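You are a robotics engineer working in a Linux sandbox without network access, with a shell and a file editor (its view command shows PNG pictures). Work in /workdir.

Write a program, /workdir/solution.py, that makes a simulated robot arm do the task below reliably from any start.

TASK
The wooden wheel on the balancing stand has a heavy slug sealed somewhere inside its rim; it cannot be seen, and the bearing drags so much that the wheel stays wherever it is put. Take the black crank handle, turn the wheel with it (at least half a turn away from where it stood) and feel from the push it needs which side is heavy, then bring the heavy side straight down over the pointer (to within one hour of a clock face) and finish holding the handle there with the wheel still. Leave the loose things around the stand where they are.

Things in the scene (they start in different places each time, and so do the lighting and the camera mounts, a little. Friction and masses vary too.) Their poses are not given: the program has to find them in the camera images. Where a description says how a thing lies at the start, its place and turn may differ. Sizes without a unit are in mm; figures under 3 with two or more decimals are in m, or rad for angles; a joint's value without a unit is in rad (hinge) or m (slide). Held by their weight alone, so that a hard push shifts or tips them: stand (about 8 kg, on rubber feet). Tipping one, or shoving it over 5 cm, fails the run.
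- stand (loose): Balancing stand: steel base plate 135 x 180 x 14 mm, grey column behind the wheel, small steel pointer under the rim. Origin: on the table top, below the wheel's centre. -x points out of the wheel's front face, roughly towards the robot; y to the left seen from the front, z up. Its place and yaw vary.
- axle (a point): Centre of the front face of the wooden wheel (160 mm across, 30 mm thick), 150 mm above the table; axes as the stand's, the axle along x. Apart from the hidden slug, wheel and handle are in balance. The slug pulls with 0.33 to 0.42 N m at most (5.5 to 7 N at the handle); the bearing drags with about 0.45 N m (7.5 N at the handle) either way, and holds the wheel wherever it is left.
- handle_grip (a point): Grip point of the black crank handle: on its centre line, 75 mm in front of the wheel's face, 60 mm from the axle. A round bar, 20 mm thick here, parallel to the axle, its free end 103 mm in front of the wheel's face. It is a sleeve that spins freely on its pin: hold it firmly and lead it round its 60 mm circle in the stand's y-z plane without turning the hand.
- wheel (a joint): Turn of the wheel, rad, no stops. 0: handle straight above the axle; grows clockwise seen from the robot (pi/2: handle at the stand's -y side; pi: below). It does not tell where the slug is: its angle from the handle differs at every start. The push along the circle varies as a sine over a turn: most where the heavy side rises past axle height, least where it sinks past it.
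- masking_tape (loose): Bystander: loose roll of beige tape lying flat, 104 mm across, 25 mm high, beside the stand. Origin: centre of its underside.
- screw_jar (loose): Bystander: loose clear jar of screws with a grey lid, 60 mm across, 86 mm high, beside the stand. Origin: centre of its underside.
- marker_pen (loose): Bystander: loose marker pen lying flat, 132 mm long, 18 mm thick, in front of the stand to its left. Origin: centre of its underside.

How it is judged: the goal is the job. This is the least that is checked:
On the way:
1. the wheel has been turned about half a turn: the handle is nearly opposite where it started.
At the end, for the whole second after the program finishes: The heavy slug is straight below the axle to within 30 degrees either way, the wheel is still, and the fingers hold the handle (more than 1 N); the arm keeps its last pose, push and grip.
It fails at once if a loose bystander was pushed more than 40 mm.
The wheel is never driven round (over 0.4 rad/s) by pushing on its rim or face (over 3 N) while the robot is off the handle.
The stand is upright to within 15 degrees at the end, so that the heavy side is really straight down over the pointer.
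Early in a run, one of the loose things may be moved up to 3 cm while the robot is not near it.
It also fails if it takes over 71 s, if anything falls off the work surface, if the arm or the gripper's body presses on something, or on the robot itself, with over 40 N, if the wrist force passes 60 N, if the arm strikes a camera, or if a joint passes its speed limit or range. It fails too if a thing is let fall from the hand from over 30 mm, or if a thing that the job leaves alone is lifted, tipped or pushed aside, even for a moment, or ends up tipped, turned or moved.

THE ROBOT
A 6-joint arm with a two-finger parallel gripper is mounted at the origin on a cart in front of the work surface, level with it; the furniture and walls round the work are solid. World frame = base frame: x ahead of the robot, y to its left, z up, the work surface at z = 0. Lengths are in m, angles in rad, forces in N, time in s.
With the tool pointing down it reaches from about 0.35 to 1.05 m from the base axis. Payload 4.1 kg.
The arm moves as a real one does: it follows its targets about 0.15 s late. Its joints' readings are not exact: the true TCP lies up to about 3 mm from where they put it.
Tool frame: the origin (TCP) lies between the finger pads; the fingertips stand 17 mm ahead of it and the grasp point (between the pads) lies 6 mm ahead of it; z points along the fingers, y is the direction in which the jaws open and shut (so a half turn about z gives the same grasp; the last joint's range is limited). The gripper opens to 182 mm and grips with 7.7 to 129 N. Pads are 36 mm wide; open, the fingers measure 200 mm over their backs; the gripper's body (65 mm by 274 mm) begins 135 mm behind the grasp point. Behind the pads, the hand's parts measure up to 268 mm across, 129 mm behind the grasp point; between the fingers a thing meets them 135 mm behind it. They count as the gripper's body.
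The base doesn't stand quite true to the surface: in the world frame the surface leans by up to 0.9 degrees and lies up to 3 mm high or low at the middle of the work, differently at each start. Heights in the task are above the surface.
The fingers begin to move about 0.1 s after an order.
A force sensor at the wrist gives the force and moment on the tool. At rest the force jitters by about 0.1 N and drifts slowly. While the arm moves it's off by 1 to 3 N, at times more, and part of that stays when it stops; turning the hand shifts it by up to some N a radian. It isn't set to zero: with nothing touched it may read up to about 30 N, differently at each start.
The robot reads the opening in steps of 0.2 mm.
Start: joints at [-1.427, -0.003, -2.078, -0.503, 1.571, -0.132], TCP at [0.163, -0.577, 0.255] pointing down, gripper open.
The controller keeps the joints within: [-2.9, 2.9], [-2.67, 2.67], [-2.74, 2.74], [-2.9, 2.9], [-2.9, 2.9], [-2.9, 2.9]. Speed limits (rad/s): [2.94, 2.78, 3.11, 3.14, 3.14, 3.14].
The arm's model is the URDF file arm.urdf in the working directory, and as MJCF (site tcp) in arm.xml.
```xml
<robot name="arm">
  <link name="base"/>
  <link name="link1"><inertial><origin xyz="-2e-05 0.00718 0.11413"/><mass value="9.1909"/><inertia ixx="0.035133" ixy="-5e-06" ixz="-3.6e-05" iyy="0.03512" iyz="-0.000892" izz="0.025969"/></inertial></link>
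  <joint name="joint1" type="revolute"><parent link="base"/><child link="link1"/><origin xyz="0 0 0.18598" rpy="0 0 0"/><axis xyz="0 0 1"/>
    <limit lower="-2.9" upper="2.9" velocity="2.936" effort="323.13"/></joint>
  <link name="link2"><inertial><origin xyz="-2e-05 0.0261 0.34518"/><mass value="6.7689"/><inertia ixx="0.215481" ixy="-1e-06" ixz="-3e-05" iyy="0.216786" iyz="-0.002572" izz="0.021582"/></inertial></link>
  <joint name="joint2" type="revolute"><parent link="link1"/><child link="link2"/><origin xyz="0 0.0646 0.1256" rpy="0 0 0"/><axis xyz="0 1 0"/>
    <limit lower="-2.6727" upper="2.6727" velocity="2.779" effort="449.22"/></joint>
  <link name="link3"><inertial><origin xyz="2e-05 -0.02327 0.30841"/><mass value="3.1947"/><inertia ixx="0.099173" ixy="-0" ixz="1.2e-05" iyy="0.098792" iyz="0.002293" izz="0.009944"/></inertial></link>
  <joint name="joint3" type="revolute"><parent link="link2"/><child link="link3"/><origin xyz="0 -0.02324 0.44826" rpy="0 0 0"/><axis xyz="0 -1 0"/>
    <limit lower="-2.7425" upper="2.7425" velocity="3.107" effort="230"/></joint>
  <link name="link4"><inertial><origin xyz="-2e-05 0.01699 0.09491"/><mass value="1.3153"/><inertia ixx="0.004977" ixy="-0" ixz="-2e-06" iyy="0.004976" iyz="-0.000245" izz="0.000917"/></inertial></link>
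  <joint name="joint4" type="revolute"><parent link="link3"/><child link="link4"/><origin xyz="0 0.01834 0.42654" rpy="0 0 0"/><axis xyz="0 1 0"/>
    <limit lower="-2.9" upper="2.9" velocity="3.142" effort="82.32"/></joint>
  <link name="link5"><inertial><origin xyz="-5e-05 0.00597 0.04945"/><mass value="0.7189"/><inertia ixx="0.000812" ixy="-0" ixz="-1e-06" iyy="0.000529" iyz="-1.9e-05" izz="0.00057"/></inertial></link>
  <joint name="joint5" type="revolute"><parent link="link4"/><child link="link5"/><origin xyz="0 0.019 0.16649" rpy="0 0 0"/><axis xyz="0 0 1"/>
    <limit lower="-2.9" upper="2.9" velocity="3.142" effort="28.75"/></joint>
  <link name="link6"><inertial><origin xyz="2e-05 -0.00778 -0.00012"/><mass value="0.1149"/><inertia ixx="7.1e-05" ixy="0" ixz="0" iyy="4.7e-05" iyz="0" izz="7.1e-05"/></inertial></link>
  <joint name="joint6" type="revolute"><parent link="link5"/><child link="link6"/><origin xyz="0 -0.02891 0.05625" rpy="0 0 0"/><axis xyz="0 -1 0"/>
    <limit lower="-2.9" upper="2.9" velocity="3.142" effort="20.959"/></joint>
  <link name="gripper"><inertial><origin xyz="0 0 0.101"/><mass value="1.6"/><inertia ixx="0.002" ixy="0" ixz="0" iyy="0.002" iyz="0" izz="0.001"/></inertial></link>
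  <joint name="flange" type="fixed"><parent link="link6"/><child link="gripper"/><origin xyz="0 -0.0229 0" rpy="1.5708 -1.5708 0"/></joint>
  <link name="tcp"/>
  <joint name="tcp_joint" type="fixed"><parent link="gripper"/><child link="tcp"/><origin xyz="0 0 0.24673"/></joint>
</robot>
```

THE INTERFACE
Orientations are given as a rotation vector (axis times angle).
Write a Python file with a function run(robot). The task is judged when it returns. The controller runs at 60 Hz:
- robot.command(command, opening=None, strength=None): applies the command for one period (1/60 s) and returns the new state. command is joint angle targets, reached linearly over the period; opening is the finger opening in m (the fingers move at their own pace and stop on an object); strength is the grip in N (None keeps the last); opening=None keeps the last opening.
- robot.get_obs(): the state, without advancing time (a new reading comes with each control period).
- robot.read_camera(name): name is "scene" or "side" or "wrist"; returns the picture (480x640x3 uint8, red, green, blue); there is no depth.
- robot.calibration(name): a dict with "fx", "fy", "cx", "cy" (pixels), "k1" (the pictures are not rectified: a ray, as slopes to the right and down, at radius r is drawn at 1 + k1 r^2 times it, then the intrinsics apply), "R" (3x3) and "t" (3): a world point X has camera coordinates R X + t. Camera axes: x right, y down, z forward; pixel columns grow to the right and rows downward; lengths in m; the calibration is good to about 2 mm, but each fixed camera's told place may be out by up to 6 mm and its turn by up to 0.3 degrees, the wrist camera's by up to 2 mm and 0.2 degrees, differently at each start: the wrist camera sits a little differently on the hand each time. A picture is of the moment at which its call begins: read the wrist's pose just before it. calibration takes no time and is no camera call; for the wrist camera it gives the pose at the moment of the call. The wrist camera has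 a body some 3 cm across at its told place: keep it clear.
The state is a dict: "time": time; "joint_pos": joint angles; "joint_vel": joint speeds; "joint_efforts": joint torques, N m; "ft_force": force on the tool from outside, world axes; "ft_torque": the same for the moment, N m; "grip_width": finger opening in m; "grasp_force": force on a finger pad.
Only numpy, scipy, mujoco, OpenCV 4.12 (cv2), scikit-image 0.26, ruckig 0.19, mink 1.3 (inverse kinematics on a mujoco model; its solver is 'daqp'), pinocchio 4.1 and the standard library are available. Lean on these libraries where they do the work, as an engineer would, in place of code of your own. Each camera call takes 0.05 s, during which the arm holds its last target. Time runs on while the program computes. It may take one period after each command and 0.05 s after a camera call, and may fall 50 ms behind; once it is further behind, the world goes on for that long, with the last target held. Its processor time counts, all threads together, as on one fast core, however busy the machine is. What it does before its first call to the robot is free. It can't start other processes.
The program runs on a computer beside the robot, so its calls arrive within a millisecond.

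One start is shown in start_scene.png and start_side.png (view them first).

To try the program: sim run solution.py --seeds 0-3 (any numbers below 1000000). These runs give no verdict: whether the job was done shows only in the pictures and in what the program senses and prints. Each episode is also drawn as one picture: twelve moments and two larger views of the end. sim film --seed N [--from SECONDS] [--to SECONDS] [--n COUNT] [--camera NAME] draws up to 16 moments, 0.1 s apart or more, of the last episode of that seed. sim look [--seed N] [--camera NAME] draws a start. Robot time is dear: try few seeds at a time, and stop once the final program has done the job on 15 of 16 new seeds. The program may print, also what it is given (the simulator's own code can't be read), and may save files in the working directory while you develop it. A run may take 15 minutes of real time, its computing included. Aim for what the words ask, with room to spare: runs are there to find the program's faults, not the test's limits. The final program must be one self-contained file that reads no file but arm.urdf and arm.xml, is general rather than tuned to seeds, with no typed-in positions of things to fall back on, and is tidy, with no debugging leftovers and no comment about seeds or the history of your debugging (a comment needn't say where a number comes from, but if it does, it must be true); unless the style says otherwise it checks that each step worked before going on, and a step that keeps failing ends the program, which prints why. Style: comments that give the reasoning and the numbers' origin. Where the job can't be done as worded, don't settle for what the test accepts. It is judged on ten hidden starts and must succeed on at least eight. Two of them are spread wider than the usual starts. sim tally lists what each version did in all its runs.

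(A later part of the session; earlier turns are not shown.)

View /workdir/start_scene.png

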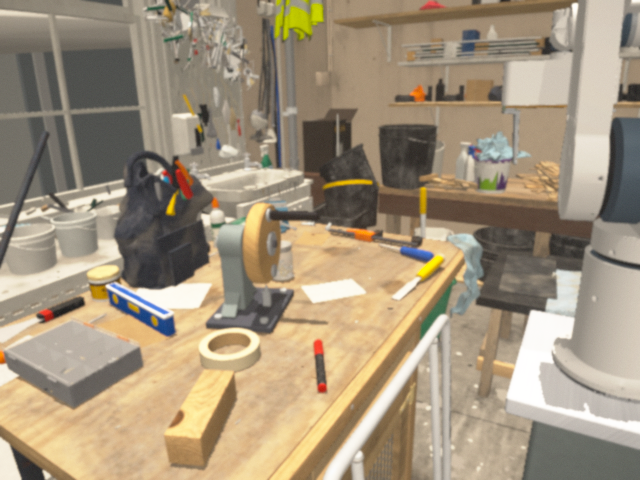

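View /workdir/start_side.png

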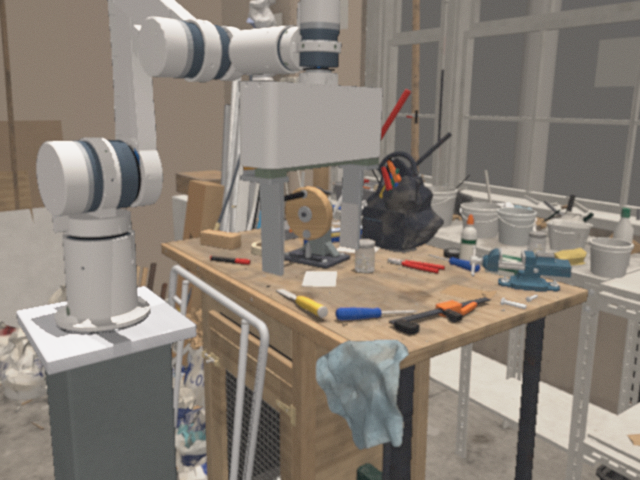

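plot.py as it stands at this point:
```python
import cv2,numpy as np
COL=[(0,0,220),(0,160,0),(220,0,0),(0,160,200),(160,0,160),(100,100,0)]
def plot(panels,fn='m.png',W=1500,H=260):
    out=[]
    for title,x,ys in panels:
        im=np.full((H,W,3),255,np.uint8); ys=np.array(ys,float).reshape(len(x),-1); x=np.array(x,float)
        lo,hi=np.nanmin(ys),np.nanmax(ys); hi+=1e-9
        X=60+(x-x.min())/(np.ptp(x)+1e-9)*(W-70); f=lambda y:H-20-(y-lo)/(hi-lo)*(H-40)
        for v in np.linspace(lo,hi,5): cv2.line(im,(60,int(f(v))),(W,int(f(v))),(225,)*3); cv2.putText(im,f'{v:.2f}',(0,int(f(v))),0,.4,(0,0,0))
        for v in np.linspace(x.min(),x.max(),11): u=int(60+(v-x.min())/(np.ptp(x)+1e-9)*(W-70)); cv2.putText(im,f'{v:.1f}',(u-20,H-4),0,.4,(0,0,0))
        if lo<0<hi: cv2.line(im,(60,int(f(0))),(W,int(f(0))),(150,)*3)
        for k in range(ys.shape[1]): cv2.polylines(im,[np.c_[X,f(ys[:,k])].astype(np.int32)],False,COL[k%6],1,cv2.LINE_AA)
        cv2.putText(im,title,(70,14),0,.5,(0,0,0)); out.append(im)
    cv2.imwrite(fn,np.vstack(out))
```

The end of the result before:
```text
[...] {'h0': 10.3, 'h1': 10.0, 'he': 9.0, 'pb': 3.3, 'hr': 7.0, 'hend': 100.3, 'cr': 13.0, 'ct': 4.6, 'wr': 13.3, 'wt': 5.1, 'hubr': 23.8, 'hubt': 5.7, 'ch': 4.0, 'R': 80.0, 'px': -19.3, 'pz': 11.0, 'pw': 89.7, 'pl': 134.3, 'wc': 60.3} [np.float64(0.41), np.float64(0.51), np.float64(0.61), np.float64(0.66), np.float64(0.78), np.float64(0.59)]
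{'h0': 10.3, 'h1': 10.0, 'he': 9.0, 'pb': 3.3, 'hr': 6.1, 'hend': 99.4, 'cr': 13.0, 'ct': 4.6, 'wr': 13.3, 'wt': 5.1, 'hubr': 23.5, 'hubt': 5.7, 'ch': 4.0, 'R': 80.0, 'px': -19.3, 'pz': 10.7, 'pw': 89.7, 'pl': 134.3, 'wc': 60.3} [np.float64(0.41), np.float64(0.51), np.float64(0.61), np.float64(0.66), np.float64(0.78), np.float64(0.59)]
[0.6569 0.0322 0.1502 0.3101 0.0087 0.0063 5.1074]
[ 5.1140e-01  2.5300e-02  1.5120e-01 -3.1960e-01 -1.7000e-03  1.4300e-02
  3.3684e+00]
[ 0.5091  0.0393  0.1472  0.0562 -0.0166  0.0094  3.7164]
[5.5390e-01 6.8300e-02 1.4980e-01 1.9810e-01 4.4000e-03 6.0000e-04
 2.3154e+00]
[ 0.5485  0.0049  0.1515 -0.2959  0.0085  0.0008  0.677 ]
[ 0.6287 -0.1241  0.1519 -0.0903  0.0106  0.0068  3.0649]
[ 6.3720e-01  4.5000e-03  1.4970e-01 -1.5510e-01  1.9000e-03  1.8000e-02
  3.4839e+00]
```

```bash
cd /workdir; cat > solution.py <<'E'
"""Find the heavy side of a wheel by cranking it, and park that side at the bottom.

1. Fit a model of the stand to the fixed cameras' pictures, then to close wrist views.
2. Grip the crank handle from above, jaws across the bar.
3. Lead it a full turn each way, yielding to forces that do not lie along its circle.
4. Fit drag + sine to the push along the circle; the sine's phase places the slug.
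5. Turn the slug to the bottom and keep hold.

Stand frame: origin at the axle (centre of the wheel's face), x into the wheel, z up.
A stand pose is [x, y, z, yaw, pitch, roll, wheel angle]. Units: m, rad, N, s.
"""
import cv2
import mink
import mujoco
import numpy as np
import ruckig
from scipy.ndimage import map_coordinates
from scipy.optimize import least_squares
from scipy.spatial.transform import Rotation

DT = 1 / 60
TIME_LIMIT = 71.0

# From the task's description.
AXLE_HEIGHT = 0.150
CRANK = 0.060
GRIP_AHEAD = 0.075
HANDLE_WIDTH = 0.020

# The joint servos are PI loops working against dry friction. Left alone, a joint that
# reverses stands still until its integrator has swung round, which throws the tool 4 mm
# off the crank's circle. Friction / proportional gain (rad) and the integral time were
# identified from the joint torques on circles in free air. Joint 5 rests while cranking.
STICTION = np.array([6.6, 3.6, 6.0, 5.0, 0.0, 3.0]) * 1e-3
INTEGRAL_TIME = 0.255
REVERSAL_TRAVEL = 0.3e-3  # a target must go back this far to count as a full reversal

CLEAR_HEIGHT = 0.31       # TCP height that keeps the fingertips 6 cm over the wheel's top
NEAREST_REACH = 0.38      # viewing poses keep 3 cm outside the arm's inner limit of reach
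OPEN_WIDE = 0.182         # fingers out of the wrist camera's way
OPEN_NARROW = 0.070       # 25 mm of room on each side of the handle
LIGHT_GRIP = 8.0          # too weak to shift the stand if one finger lands first
FIRM_GRIP = 70.0          # friction must carry up to 15 N (drag + slug) along the fingers
TURN_SPEED = 0.6          # rad/s; the sensor's noise is then about 0.3 N on a 6 N sine
YIELD_RATE = 0.3e-3       # m/s per N; low, since the arm answers 0.15 s late
BUMP_FORCE = 10.0         # well above the sensor's error in motion (1 to 3 N)
JAM_FORCE = 30.0          # twice the most that cranking should need


class StepFailed(Exception):
    """A step did not pass its check; the message says why."""


def wrap(angle):
    return (angle + np.pi) % (2 * np.pi) - np.pi


# ------------------------------------------------------------------ the stand's model

def rings(*sections, height=0.0, n=24):
    """Points on circles parallel to the wheel's face, each given as (x, radius)."""
    a = np.linspace(0, 2 * np.pi, n, endpoint=False)
    return np.vstack([np.c_[np.full(n, x), r * np.cos(a), height + r * np.sin(a)]
                      for x, r in sections])


def grid(xs, ys, zs):
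    return np.stack(np.meshgrid(xs, ys, zs), axis=-1).reshape(-1, 3)


# Convex parts, front to back: (material, points, turns with the wheel). Sizes that the
# task does not give (discs, chamfer, the plate's offset) were measured in the pictures.
PARTS = [
    ("black", rings((-0.012, 0.010), (-0.075, 0.010), (-0.099, 0.009), height=CRANK), True),
    ("steel", rings((0, 0.013), (-0.005, 0.013), height=CRANK), True),    # handle's collar
    ("steel", rings((0, 0.013), (-0.005, 0.013), height=-CRANK), True),   # counterweight
    ("steel", rings((0, 0.024), (-0.0055, 0.024)), False),                # hub
    ("wood", rings((0, 0.076), (0.004, 0.08), (0.026, 0.08), (0.03, 0.076), n=48), False),
    ("steel", grid((-0.0195, 0.1155), (-0.09, 0.09), (-0.147, -0.139)), False),  # plate
]


def stand_axes(pose):
    return Rotation.from_euler("ZYX", pose[3:6]).as_matrix()


def to_world(pose, points, turns):
    """Stand-frame points in the world; those flagged in `turns` go round with the wheel."""
    turned = Rotation.from_euler("x", pose[6]).apply(points)
    return np.where(np.reshape(turns, (-1, 1)), turned, points) @ stand_axes(pose).T + pose[:3]


def grip_point(pose):
    return to_world(pose, np.array([[-GRIP_AHEAD, 0, CRANK]]), True)[0]


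# ----------------------------------------------------------------------------- vision

class View:
    """One picture with its calibration."""

    def __init__(self, robot, name):
        self.name = name
        self.cal = robot.calibration(name)
        # The offset keeps the colour ratio quiet in nearly black pixels.
        rgb = cv2.GaussianBlur(robot.read_camera(name).astype(np.float32), (0, 0), 0.8) + 8
        self.grey = rgb.mean(axis=2)
        # Red against blue hardly changes in shadow and ranks wheel > bench > steel.
        self.warmth = (rgb[..., 0] - rgb[..., 2]) / (rgb[..., 0] + rgb[..., 2])

    def project(self, points):
        c = self.cal
        seen = points @ np.transpose(c["R"]) + c["t"]
        ray = seen[..., :2] / seen[..., 2:]
        # The cap stops the lens model from folding far-off rays back into the picture.
        r2 = np.minimum((ray ** 2).sum(axis=-1, keepdims=True), 2.0)
        return ray * (1 + c["k1"] * r2) * (c["fx"], c["fy"]) + (c["cx"], c["cy"])


def sample(image, pixels, order=1):
    return map_coordinates(image, [pixels[..., 1], pixels[..., 0]], order=order, mode="nearest")


def search_stand(views):
    """Search the arm's reach for a warm disc at axle height over a cold steel foot."""
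    wood = rings((0, 0.04), (0.015, 0.068), n=10)
    beyond_rim = rings((0.015, 0.105), n=12)
    steel = np.vstack([grid((-0.01, 0.045, 0.10), (-0.07, 0.07), (-0.138,)),
                       [[0.07, 0, -0.10], [0.07, 0, -0.12], [0, 0, 0]]])
    groups = ((wood, 1.0), (beyond_rim, -0.5), (steel, -0.5))
    points = np.vstack([p for p, _ in groups])
    weights = np.concatenate([np.full(len(p), w / len(p)) for p, w in groups])

    def best(xs, ys, yaws):
        places = grid(xs, ys, (AXLE_HEIGHT,))
        winners = []
        for yaw in yaws:
            world = places[:, None] + Rotation.from_euler("z", yaw).apply(points)
            # Capped at about the wheel's own warmth so that red tools cannot outscore it.
            score = sum(np.minimum(sample(v.warmth, v.project(world), 0), 0.45) @ weights
                        for v in views)
            winners.append((score.max(), *places[score.argmax(), :2], yaw))
        return max(winners)[1:]

    x, y, _ = best(np.arange(0.35, 1.05, 0.012), np.arange(-0.45, 0.45, 0.012), (-0.5, 0, 0.5))
    near = np.arange(-0.024, 0.025, 0.004)
    x, y, yaw = best(x + near, y + near, np.arange(-0.9, 0.91, 0.06))
    return np.array([x, y, AXLE_HEIGHT, yaw, 0, 0, 0])


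def search_handle(views, pose):
    """The pose with the wheel angle that puts the bar on dark and its two discs on steel."""
    bar = grid(np.linspace(-0.095, -0.02, 8), (0.0,), (CRANK,))
    discs = grid((0.0,), (0.0,), (CRANK, -CRANK))

    def cost(trial):
        bar_at, discs_at = to_world(trial, bar, True), to_world(trial, discs, True)
        return sum(np.log(sample(v.grey, v.project(bar_at))).mean()
                   + 2 * sample(v.warmth, v.project(discs_at)).mean() for v in views)

    return min((np.r_[pose[:6], a] for a in np.arange(-np.pi, np.pi, 0.04)), key=cost)


def match_outline(view, pose, shift, reach):
    """Look for the picture's edges within `reach` pixels of the model's visible outline.

    Returns arrays with a row per outline point: the model point, its part's index and
    `turns` flag, the outward normal, the edge's pixel and its distance (NaN: no edge).
    """
    hidden = np.zeros(view.grey.shape, np.uint8)
    steps = np.arange(-reach - 1, reach + 1.1, 0.5)
    rows = []
    for index, (material, points, turns) in enumerate(PARTS):
        pixels = view.project(to_world(pose, points, turns)) + shift
        hull = cv2.convexHull(pixels.astype(np.float32), returnPoints=False).ravel()
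        loop = np.r_[hull, hull[0]]
        sides = np.diff(pixels[loop], axis=0)
        lengths = np.linalg.norm(sides, axis=1)
        arc = np.r_[0, np.cumsum(lengths)]
        along = np.arange(1, arc[-1], 3.0)
        side = np.searchsorted(arc, along) - 1
        model = np.column_stack([np.interp(along, arc, c) for c in points[loop].T])
        normal = sides[side, ::-1] * (1, -1) / lengths[side, None]
        at = view.project(to_world(pose, model, turns)) + shift

        visible = (sample(hidden, at, 0) == 0) & np.all((at > 0) & (at < hidden.shape[::-1]), axis=1)
        polygon = np.rint(pixels[hull]).astype(np.int32)
        cv2.fillConvexPoly(hidden, polygon, 1)
        cv2.polylines(hidden, [polygon], True, 1, 3)

        # Each profile is signed so that it rises on leaving the part; the handle's is
        # taken relative to its own darkness and scaled to suit the same threshold.
        line = at[:, None] + steps[:, None] * normal[:, None]
        if material == "black":
            visible &= model[:, 0] < -0.02  # the bar's root is no true edge
            profile = 0.25 * sample(view.grey, line) / sample(view.grey, at - 2 * normal)[:, None]
        else:
            profile = sample(view.warmth, line) * (-1 if material == "wood" else 1)
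        rise = profile[:, 4:] - profile[:, :-4]
        peak = np.clip(rise.argmax(axis=1), 1, rise.shape[1] - 2)
        before, top, after = (rise[np.arange(len(peak)), peak + k] for k in (-1, 0, 1))
        distance = steps[peak + 2] + 0.25 * (before - after) / np.minimum(before - 2 * top + after, -1e-9)
        distance[(top < 0.025) | (top < before) | (top < after)] = np.nan

        columns = (model, np.full(len(at), index), np.full(len(at), turns), normal,
                   at + distance[:, None] * normal, distance)
        rows.append([c[visible] for c in columns])
    return [np.concatenate(c) for c in zip(*rows)]


def fit_stand(views, pose):
    """Pull the model onto the edges of all views.

    Returns the pose and, per view, the shares of the handle's and of the wheel's outline
    that lie within 2 pixels of an edge.
    """
    # Each picture may slide as a whole. The fixed cameras' calibration is out by a few
    # pixels, so they settle angles and the wrist camera settles the place.
    slack = np.repeat([0.5 if v.name == "wrist" else 3.0 for v in views], 2)
    state = np.r_[pose, np.zeros(len(slack))]

    def match_all(reach):
        return [match_outline(v, state[:7], shift, reach)
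                for v, shift in zip(views, state[7:].reshape(-1, 2))]

    def residuals(x, matches, scale):
        misses = []
        for view, shift, (model, _, turns, normal, edge, _) in zip(views, x[7:].reshape(-1, 2), matches):
            offset = view.project(to_world(x[:7], model, turns)) + shift - edge
            misses.append(np.nan_to_num((offset * normal).sum(axis=1)))
        miss = np.concatenate(misses)
        # Cauchy loss on the edges only; the priors say that the bench is within about
        # 4 mm and 0.01 rad of the world's z = 0.
        miss = np.sign(miss) * scale * np.sqrt(np.log1p((miss / scale) ** 2))
        return np.r_[miss, 2 * np.r_[x[7:] / slack, (x[2] - AXLE_HEIGHT) / 0.004, x[4:6] / 0.01]]

    for reach in (12, 8, 5, 3, 2):
        state = least_squares(residuals, state, args=(match_all(reach), reach / 4), max_nfev=8,
                              x_scale=np.r_[[0.001] * 3, [0.01] * 4, np.ones(len(slack))]).x
    materials = np.array([material for material, _, _ in PARTS])
    shares = [[np.sum(np.abs(distance[materials[part] == m]) < 2) / max(np.sum(materials[part] == m), 1)
               for m in ("black", "wood")] for _, part, _, _, _, distance in match_all(3)]
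    return state[:7], np.array(shares)


# -------------------------------------------------------------------------------- arm

def hand_axes(yaw, tilt=0.0):
    """Fingers down (tipped forward by `tilt`), jaws across `yaw`, camera on the far side."""
    return Rotation.from_euler("ZYX", [yaw, -tilt, np.pi]).as_matrix()


def ramp(distance, speed, acceleration):
    """Per control period, the progress of a jerk-limited move from 0 to `distance`."""
    request, path = ruckig.InputParameter(1), ruckig.Trajectory(1)
    request.current_position, request.target_position = [0.0], [float(distance)]
    request.max_velocity, request.max_acceleration = [speed], [acceleration]
    request.max_jerk = [8 * acceleration]
    ruckig.Ruckig(1).calculate(request, path)
    return [path.at_time(t)[0][0] for t in np.arange(DT, path.duration, DT)] + [distance]


class Arm:
    def __init__(self, robot):
        self.robot = robot
        self.model = mujoco.MjModel.from_xml_path("arm.xml")
        self.kinematics = mink.Configuration(self.model)
        self.task = mink.FrameTask("tcp", "site", position_cost=1.0, orientation_cost=1.0)
        self.limits = [mink.ConfigurationLimit(self.model)]
        self.state = robot.get_obs()
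        self.target = np.array(self.state["joint_pos"])
        self.heading = np.zeros(6)     # -1..1: the way each joint last went
        self.integrated = np.zeros(6)  # how much of that the servo's integrator has taken over
        self.opening, self.strength = OPEN_WIDE, LIGHT_GRIP
        self.force_zero = np.zeros(3)

    def tcp(self, joints=None):
        self.kinematics.update(self.state["joint_pos"] if joints is None else joints)
        return self.kinematics.get_transform_frame_to_world("tcp", "site").translation()

    def force(self):
        return self.state["ft_force"] - self.force_zero

    def solve(self, position, axes):
        """Joint angles for a tool pose, on the branch of the present target."""
        self.kinematics.update(self.target)
        self.task.set_target(mink.SE3.from_rotation_and_translation(mink.SO3.from_matrix(axes), position))
        for _ in range(100):
            error = np.linalg.norm(self.task.compute_error(self.kinematics))
            if error < 1e-6:
                return self.kinematics.q.copy()
            # Damping in step with the error keeps long jumps from leaving the branch.
            step = mink.solve_ik(self.kinematics, [self.task], 1.0, "daqp",
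                                 damping=0.1 * error, limits=self.limits)
            self.kinematics.integrate_inplace(step, 1.0)
        raise StepFailed(f"the arm cannot reach {np.round(position, 3)}")

    def step(self, joints):
        """One control period. A reversing joint gets a kick that swings its torque across
        the friction band at once and fades as fast as the integrator takes the load."""
        self.heading = np.clip(self.heading + 2 * (joints - self.target) / REVERSAL_TRAVEL, -1, 1)
        kick = self.heading - self.integrated
        self.integrated += kick * DT / INTEGRAL_TIME
        self.target = joints
        self.state = self.robot.command(joints + STICTION * kick, self.opening, self.strength)

    def wait(self, seconds):
        for _ in range(round(seconds / DT)):
            self.step(self.target)

    def tare(self):
        """Zero the force sensor; valid for as long as the hand is not turned."""
        readings = []
        for _ in range(30):
            self.step(self.target)
            readings.append(self.state["ft_force"])
        self.force_zero = np.mean(readings, axis=0)

    def move_free(self, position, axes):
        """Joint-space move, for use above everything on the bench."""
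        start, change = self.target, self.solve(position, axes) - self.target
        span = max(np.abs(change).max(), 1e-6)
        for progress in ramp(span, 1.2, 2.5):
            self.step(start + change * progress / span)
        self.wait(0.5)

    def move_straight(self, position, axes, speed, guarded=True):
        """Straight move with a fixed hand; a guarded one stops if it meets something."""
        start = self.tcp(self.target)
        span = max(np.linalg.norm(position - start), 1e-6)
        for progress in ramp(span, speed, 0.5):
            self.step(self.solve(start + (position - start) * progress / span, axes))
            if guarded and np.linalg.norm(self.force()) > BUMP_FORCE:
                raise StepFailed("the hand met something on its way to the handle")
        self.wait(0.4)


# ------------------------------------------------------------ finding and taking hold

def fixed_views(robot):
    return [View(robot, "scene"), View(robot, "side")]


def checked_fit(views, pose):
    """Fit the stand and insist that every wrist view shows it there, which also catches
    a stand that was moved between two pictures."""
    pose, shares = fit_stand(views, pose)
    worst = shares[[v.name == "wrist" for v in views]].min(axis=0)
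    print(f"stand at {pose[:3].round(3)}, yaw {np.degrees(pose[3]):.1f} deg, handle at "
          f"{np.degrees(wrap(pose[6])):.1f} deg; outline matched (handle, wheel): {worst.round(2)}")
    if worst.min() < 0.5:
        raise StepFailed("the wrist views do not agree on where the wheel and handle are")
    return pose


def locate(robot, arm):
    """Rough pose from the fixed cameras, then stereo from two wrist views over the handle."""
    views = fixed_views(robot)
    pose, shares = fit_stand(views, search_handle(views, search_stand(views)))
    if shares[:, 1].max() < 0.5:
        raise StepFailed("neither fixed camera shows the wheel")
    wrist = []
    for sideways in (-0.06, 0.06):
        # Tipping the hand 0.25 rad undoes the camera's 0.2 rad backward slant and keeps
        # the handle's tip clear of the gripper's body in the picture.
        spot = to_world(pose, np.array([[-0.14, sideways, 0.0]]), False)[0]
        spot[:2] *= max(1.0, NEAREST_REACH / np.linalg.norm(spot[:2]))
        spot[2] = CLEAR_HEIGHT + 0.02
        arm.move_free(spot, hand_axes(pose[3], 0.25))
        wrist.append(View(robot, "wrist"))
    views = fixed_views(robot) + wrist
    return checked_fit(views, search_handle(views, pose)), views


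class Crank:
    """The hand on the handle: leads it round the axle and gives way in other directions."""

    def __init__(self, arm, pose):
        self.arm = arm
        self.hand = hand_axes(pose[3])
        self.axes = stand_axes(pose)
        self.angle = pose[6]
        self.centre = grip_point(pose) - CRANK * self.radial(self.angle)

    def radial(self, angle):
        return self.axes @ [0.0, -np.sin(angle), np.cos(angle)]

    def tangent(self, angle):
        return self.radial(angle + np.pi / 2)

    def measured_angle(self):
        """The angle that the arm has really reached, unwrapped next to its target."""
        _, y, z = (self.arm.tcp() - self.centre) @ self.axes
        return self.angle + wrap(np.arctan2(-y, z) - self.angle)

    def step(self, give):
        """One period; the circle's centre drifts with the force `give`, so that it
        settles on the true axle whatever the cameras' and the joints' errors."""
        self.centre = self.centre + YIELD_RATE * DT * give
        self.arm.step(self.arm.solve(self.centre + CRANK * self.radial(self.angle), self.hand))
        if np.linalg.norm(self.arm.force()) > JAM_FORCE:
            raise StepFailed(f"the handle pushes back with over {JAM_FORCE:.0f} N")

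    def check_grip(self):
        width, force = self.arm.state["grip_width"], self.arm.state["grasp_force"]
        if abs(width - HANDLE_WIDTH) > 0.004 or force < 0.3 * FIRM_GRIP:
            raise StepFailed(f"no handle in the fingers (gap {width * 1000:.1f} mm, {force:.1f} N)")

    def grip(self):
        """Close lightly, let the first finger's touch centre the hand, then squeeze."""
        jaws = self.hand[:, 1]
        self.arm.opening = 0.0
        for strength, seconds in ((LIGHT_GRIP, 1.5), (FIRM_GRIP / 2, 0.4), (FIRM_GRIP, 0.5)):
            self.arm.strength = strength
            for _ in range(round(seconds / DT)):
                self.step(jaws * (self.arm.force() @ jaws))
        self.check_grip()

    def lead(self, angle):
        """One period towards `angle`; returns the angle reached and the force along the circle."""
        self.angle = angle
        reached = self.measured_angle()
        force, tangent = self.arm.force(), self.tangent(reached)
        self.step(force - tangent * (force @ tangent))
        self.check_grip()
        return reached, force @ tangent

    def turn(self, amount):
        """Turn and come to rest; returns a row of (angle, force along the circle) per period."""
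        start = self.angle
        progress = ramp(amount, TURN_SPEED, 1.0) + [amount] * round(0.4 / DT)
        return np.array([self.lead(start + p) for p in progress])


def take_handle(robot, arm):
    pose, views = locate(robot, arm)
    hand = hand_axes(pose[3])
    arm.move_free(np.r_[grip_point(pose)[:2], CLEAR_HEIGHT], hand)
    # A last look from straight above, in case the stand has been moved meanwhile.
    pose = checked_fit(views + [View(robot, "wrist")], pose)
    hand = hand_axes(pose[3])
    arm.opening = OPEN_NARROW
    arm.tare()
    try:
        # The TCP goes to the bar's centre line, so the tips reach 17 mm past it.
        arm.move_straight(grip_point(pose), hand, 0.12)
        arm.tare()
        crank = Crank(arm, pose)
        crank.grip()
        return crank
    except StepFailed:
        arm.opening, arm.strength = OPEN_NARROW, LIGHT_GRIP
        arm.move_straight(arm.tcp(), hand, 0.12, guarded=False)
        arm.move_straight(np.r_[arm.tcp()[:2], CLEAR_HEIGHT], hand, 0.12, guarded=False)
        raise


# ------------------------------------------------------------------ feeling the slug

def feel_turn(crank, direction):
    """Crank one way; returns the slug's pull (N) as a phasor whose angle is the slug's
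    angle from the handle.

    With the slug `lead` ahead of the handle, the handle pushes the hand along the circle
    with pull * sin(angle + lead) - drag * direction. Over a whole turn the drag is
    independent of the sine, so the margins for starting and stopping come on top.
    """
    margin = 0.2
    angle, push = crank.turn(direction * 2 * (np.pi + margin)).T
    steady = (np.abs(angle - angle[0]) > margin) & (np.abs(angle - angle[-1]) > margin)
    terms = np.c_[np.sin(angle), np.cos(angle), np.full(len(angle), -direction)][steady]
    fit = least_squares(lambda c: terms @ c - push[steady], np.zeros(3), loss="soft_l1")
    pull, drag = complex(*fit.x[:2]), fit.x[2]
    print(f"turn {direction:+d}: slug {np.degrees(np.angle(pull)):.1f} deg from the handle, pull "
          f"{abs(pull):.1f} N, drag {drag:.1f} N, scatter {fit.fun.std():.1f} N")
    return pull


def find_slug(crank):
    """The slug's angle from the handle. Turning both ways cancels any lag between force
    and angle, and each turn checks the other; a third settles a disagreement."""
    turn_time = 2 * np.pi / TURN_SPEED + 2
    pulls = []
    for direction in (1, -1, 1):
        # Leave time for this turn and for at most half a turn to park.
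        if crank.arm.state["time"] + 1.5 * turn_time + 2 > TIME_LIMIT:
            break
        pull = feel_turn(crank, direction)
        if 3.5 < abs(pull) < 9.5:  # the task says 5.5 to 7 N
            for other in pulls:
                if abs(np.angle(pull / other)) < np.radians(20):
                    return np.angle(pull + other)
            pulls.append(pull)
    raise StepFailed("no two turns agreed on the heavy side")


def park(crank, lead):
    """Bring the slug to the bottom (angle pi) by the shorter way."""
    for _ in range(2):
        crank.turn(wrap(np.pi - lead - crank.measured_angle()))
        miss = np.degrees(wrap(crank.measured_angle() + lead - np.pi))
        if abs(miss) < 3:
            crank.arm.wait(0.5)
            crank.check_grip()
            print(f"done: holding the handle at {np.degrees(wrap(crank.angle)):.1f} deg, "
                  f"the felt heavy side {miss:.1f} deg from straight down")
            return
    raise StepFailed(f"the heavy side stopped {miss:.0f} deg from straight down")


def run(robot):
    arm = Arm(robot)
    try:
        for attempts_left in (2, 1, 0):
            # Close in and high up, the hand is out of both fixed cameras' line to the bench.
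            arm.opening = OPEN_WIDE
            arm.move_free(np.array([NEAREST_REACH + 0.04, 0.0, CLEAR_HEIGHT + 0.09]), hand_axes(0.0))
            try:
                crank = take_handle(robot, arm)
                break
            except StepFailed as failure:
                if not attempts_left:
                    raise
                print(f"trying again: {failure}")
        park(crank, find_slug(crank))
    except StepFailed as failure:
        print(f"stopped: {failure}")
E
cat > devtail.py <<'E'

import pickle
_run=run
class Spy:
    def __init__(s,r): s.r=r; s.log=[]; s.shots=[]
    def get_obs(s): return s.r.get_obs()
    def calibration(s,n): return s.r.calibration(n)
    def read_camera(s,n):
        c=s.r.calibration(n); t=s.r.get_obs()['time']; im=s.r.read_camera(n); s.shots.append((n,c,im,t)); return im
    def command(s,q,o=None,st=None):
        ob=s.r.command(q,o,st); s.log.append((np.array(q),ob,o,st,CR[-1].centre.copy() if CR else np.zeros(3),CR[-1].angle if CR else 0)); return ob
CR=[]; _ci=Crank.__init__
def _i(s,*a): _ci(s,*a); CR.append(s)
Crank.__init__=_i
def run(robot):
    s=Spy(robot); tag=int(abs(robot.calibration('scene')['t'][0])*1e6)%100000; print('tag',tag)
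    try:
        _run(s)
        if CR:   # development only: let go and see how far the sensor's zero has wandered
            c=CR[-1]; a=c.arm; z=a.force_zero.copy(); CR[-1].tend=a.state['time']; View(s,'scene');View(s,'side');View(s,'wrist')
            if RELEASE:
                a.opening=.05; a.wait(1); a.tare(); print('zero drift',(a.force_zero-z).round(2)); a.force_zero=z
    finally:
        pickle.dump((s.shots,s.log,(CR[-1].axes,CR[-1].arm.force_zero) if CR else None),open(f'data/r_{tag}.pkl','wb'))
E
cat > mk.sh <<'E'
(cat solution.py; echo "RELEASE=${1:-1}"; cat devtail.py) > dev.py
E
sh mk.sh; sim run dev.py --seeds 3
```

```text
seed 3: ran (29.27 s, 0.71 s of it while the program computed)
  peaks (forces smoothed over 0.04 s; joint_speed as a share of its limit): {'wrist_N': 45.81, 'joint_speed': 0.41}
  printed:
    tag 69352
    stand at [0.51  0.039 0.148], yaw 3.1 deg, handle at -145.6 deg; outline matched (handle, wheel): [0.53 0.99]
    stand at [0.51  0.039 0.148], yaw 3.0 deg, handle at -145.7 deg; outline matched (handle, wheel): [0.53 0.99]
    turn +1: slug 154.1 deg from the handle, pull 6.2 N, drag 7.8 N, scatter 0.6 N
    stopped: the handle pushes back with over 30 N
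    zero drift [ 0.26 -0.06 -0.01]
seed 3 drawn, picture: /workdir/pics/film_10_3.png
1 run
```

```bash
cd /workdir; cat > an5.py <<'E'
import pickle,sys,numpy as np,mujoco
from plot import plot
m=mujoco.MjModel.from_xml_path('arm.xml'); d=mujoco.MjData(m)
def fk(q):
    d.qpos[:]=q; mujoco.mj_kinematics(m,d); return d.site_xpos[0].copy()
shots,log,(A,z)=pickle.load(open(f'data/r_{sys.argv[1]}.pkl','rb'))
log=[l for l in log if l[4].any()]
if len(sys.argv)>2: log=[l for l in log if float(sys.argv[2])<l[1]['time']<float(sys.argv[3])]
g=lambda k:np.array([l[1][k] for l in log]); t=g('time'); F=(g('ft_force')-z)@A; C=np.array([l[4] for l in log])
P=(np.array([fk(q) for q in g('joint_pos')])-C)@A; a=np.unwrap(np.arctan2(-P[:,1],P[:,2]))
r=np.c_[0*a,-np.sin(a),np.cos(a)]; tg=np.c_[0*a,-np.cos(a),-np.sin(a)]
qc=np.array([l[0] for l in log]); qd=np.array([np.interp(t-0.145,t,qc[:,j]) for j in range(6)]).T
plot([('F axial, radial, tang',t,np.c_[F[:,0],(F*r).sum(1),(F*tg).sum(1)]),('centre mm',t,(C-C[0])@A*1e3),('ax, rad err mm',t,1e3*np.c_[P[:,0]+0,np.hypot(P[:,1],P[:,2])-.06]),('angle',t,a),('qvel',t,g('joint_vel')),('width mm, grip/4',t,np.c_[np.minimum(g('grip_width')*1e3,25),g('grasp_force')/4])],H=230)
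E
python an5.py 69352
```

View /workdir/m.png

View /workdir/pics/film_10_3.png

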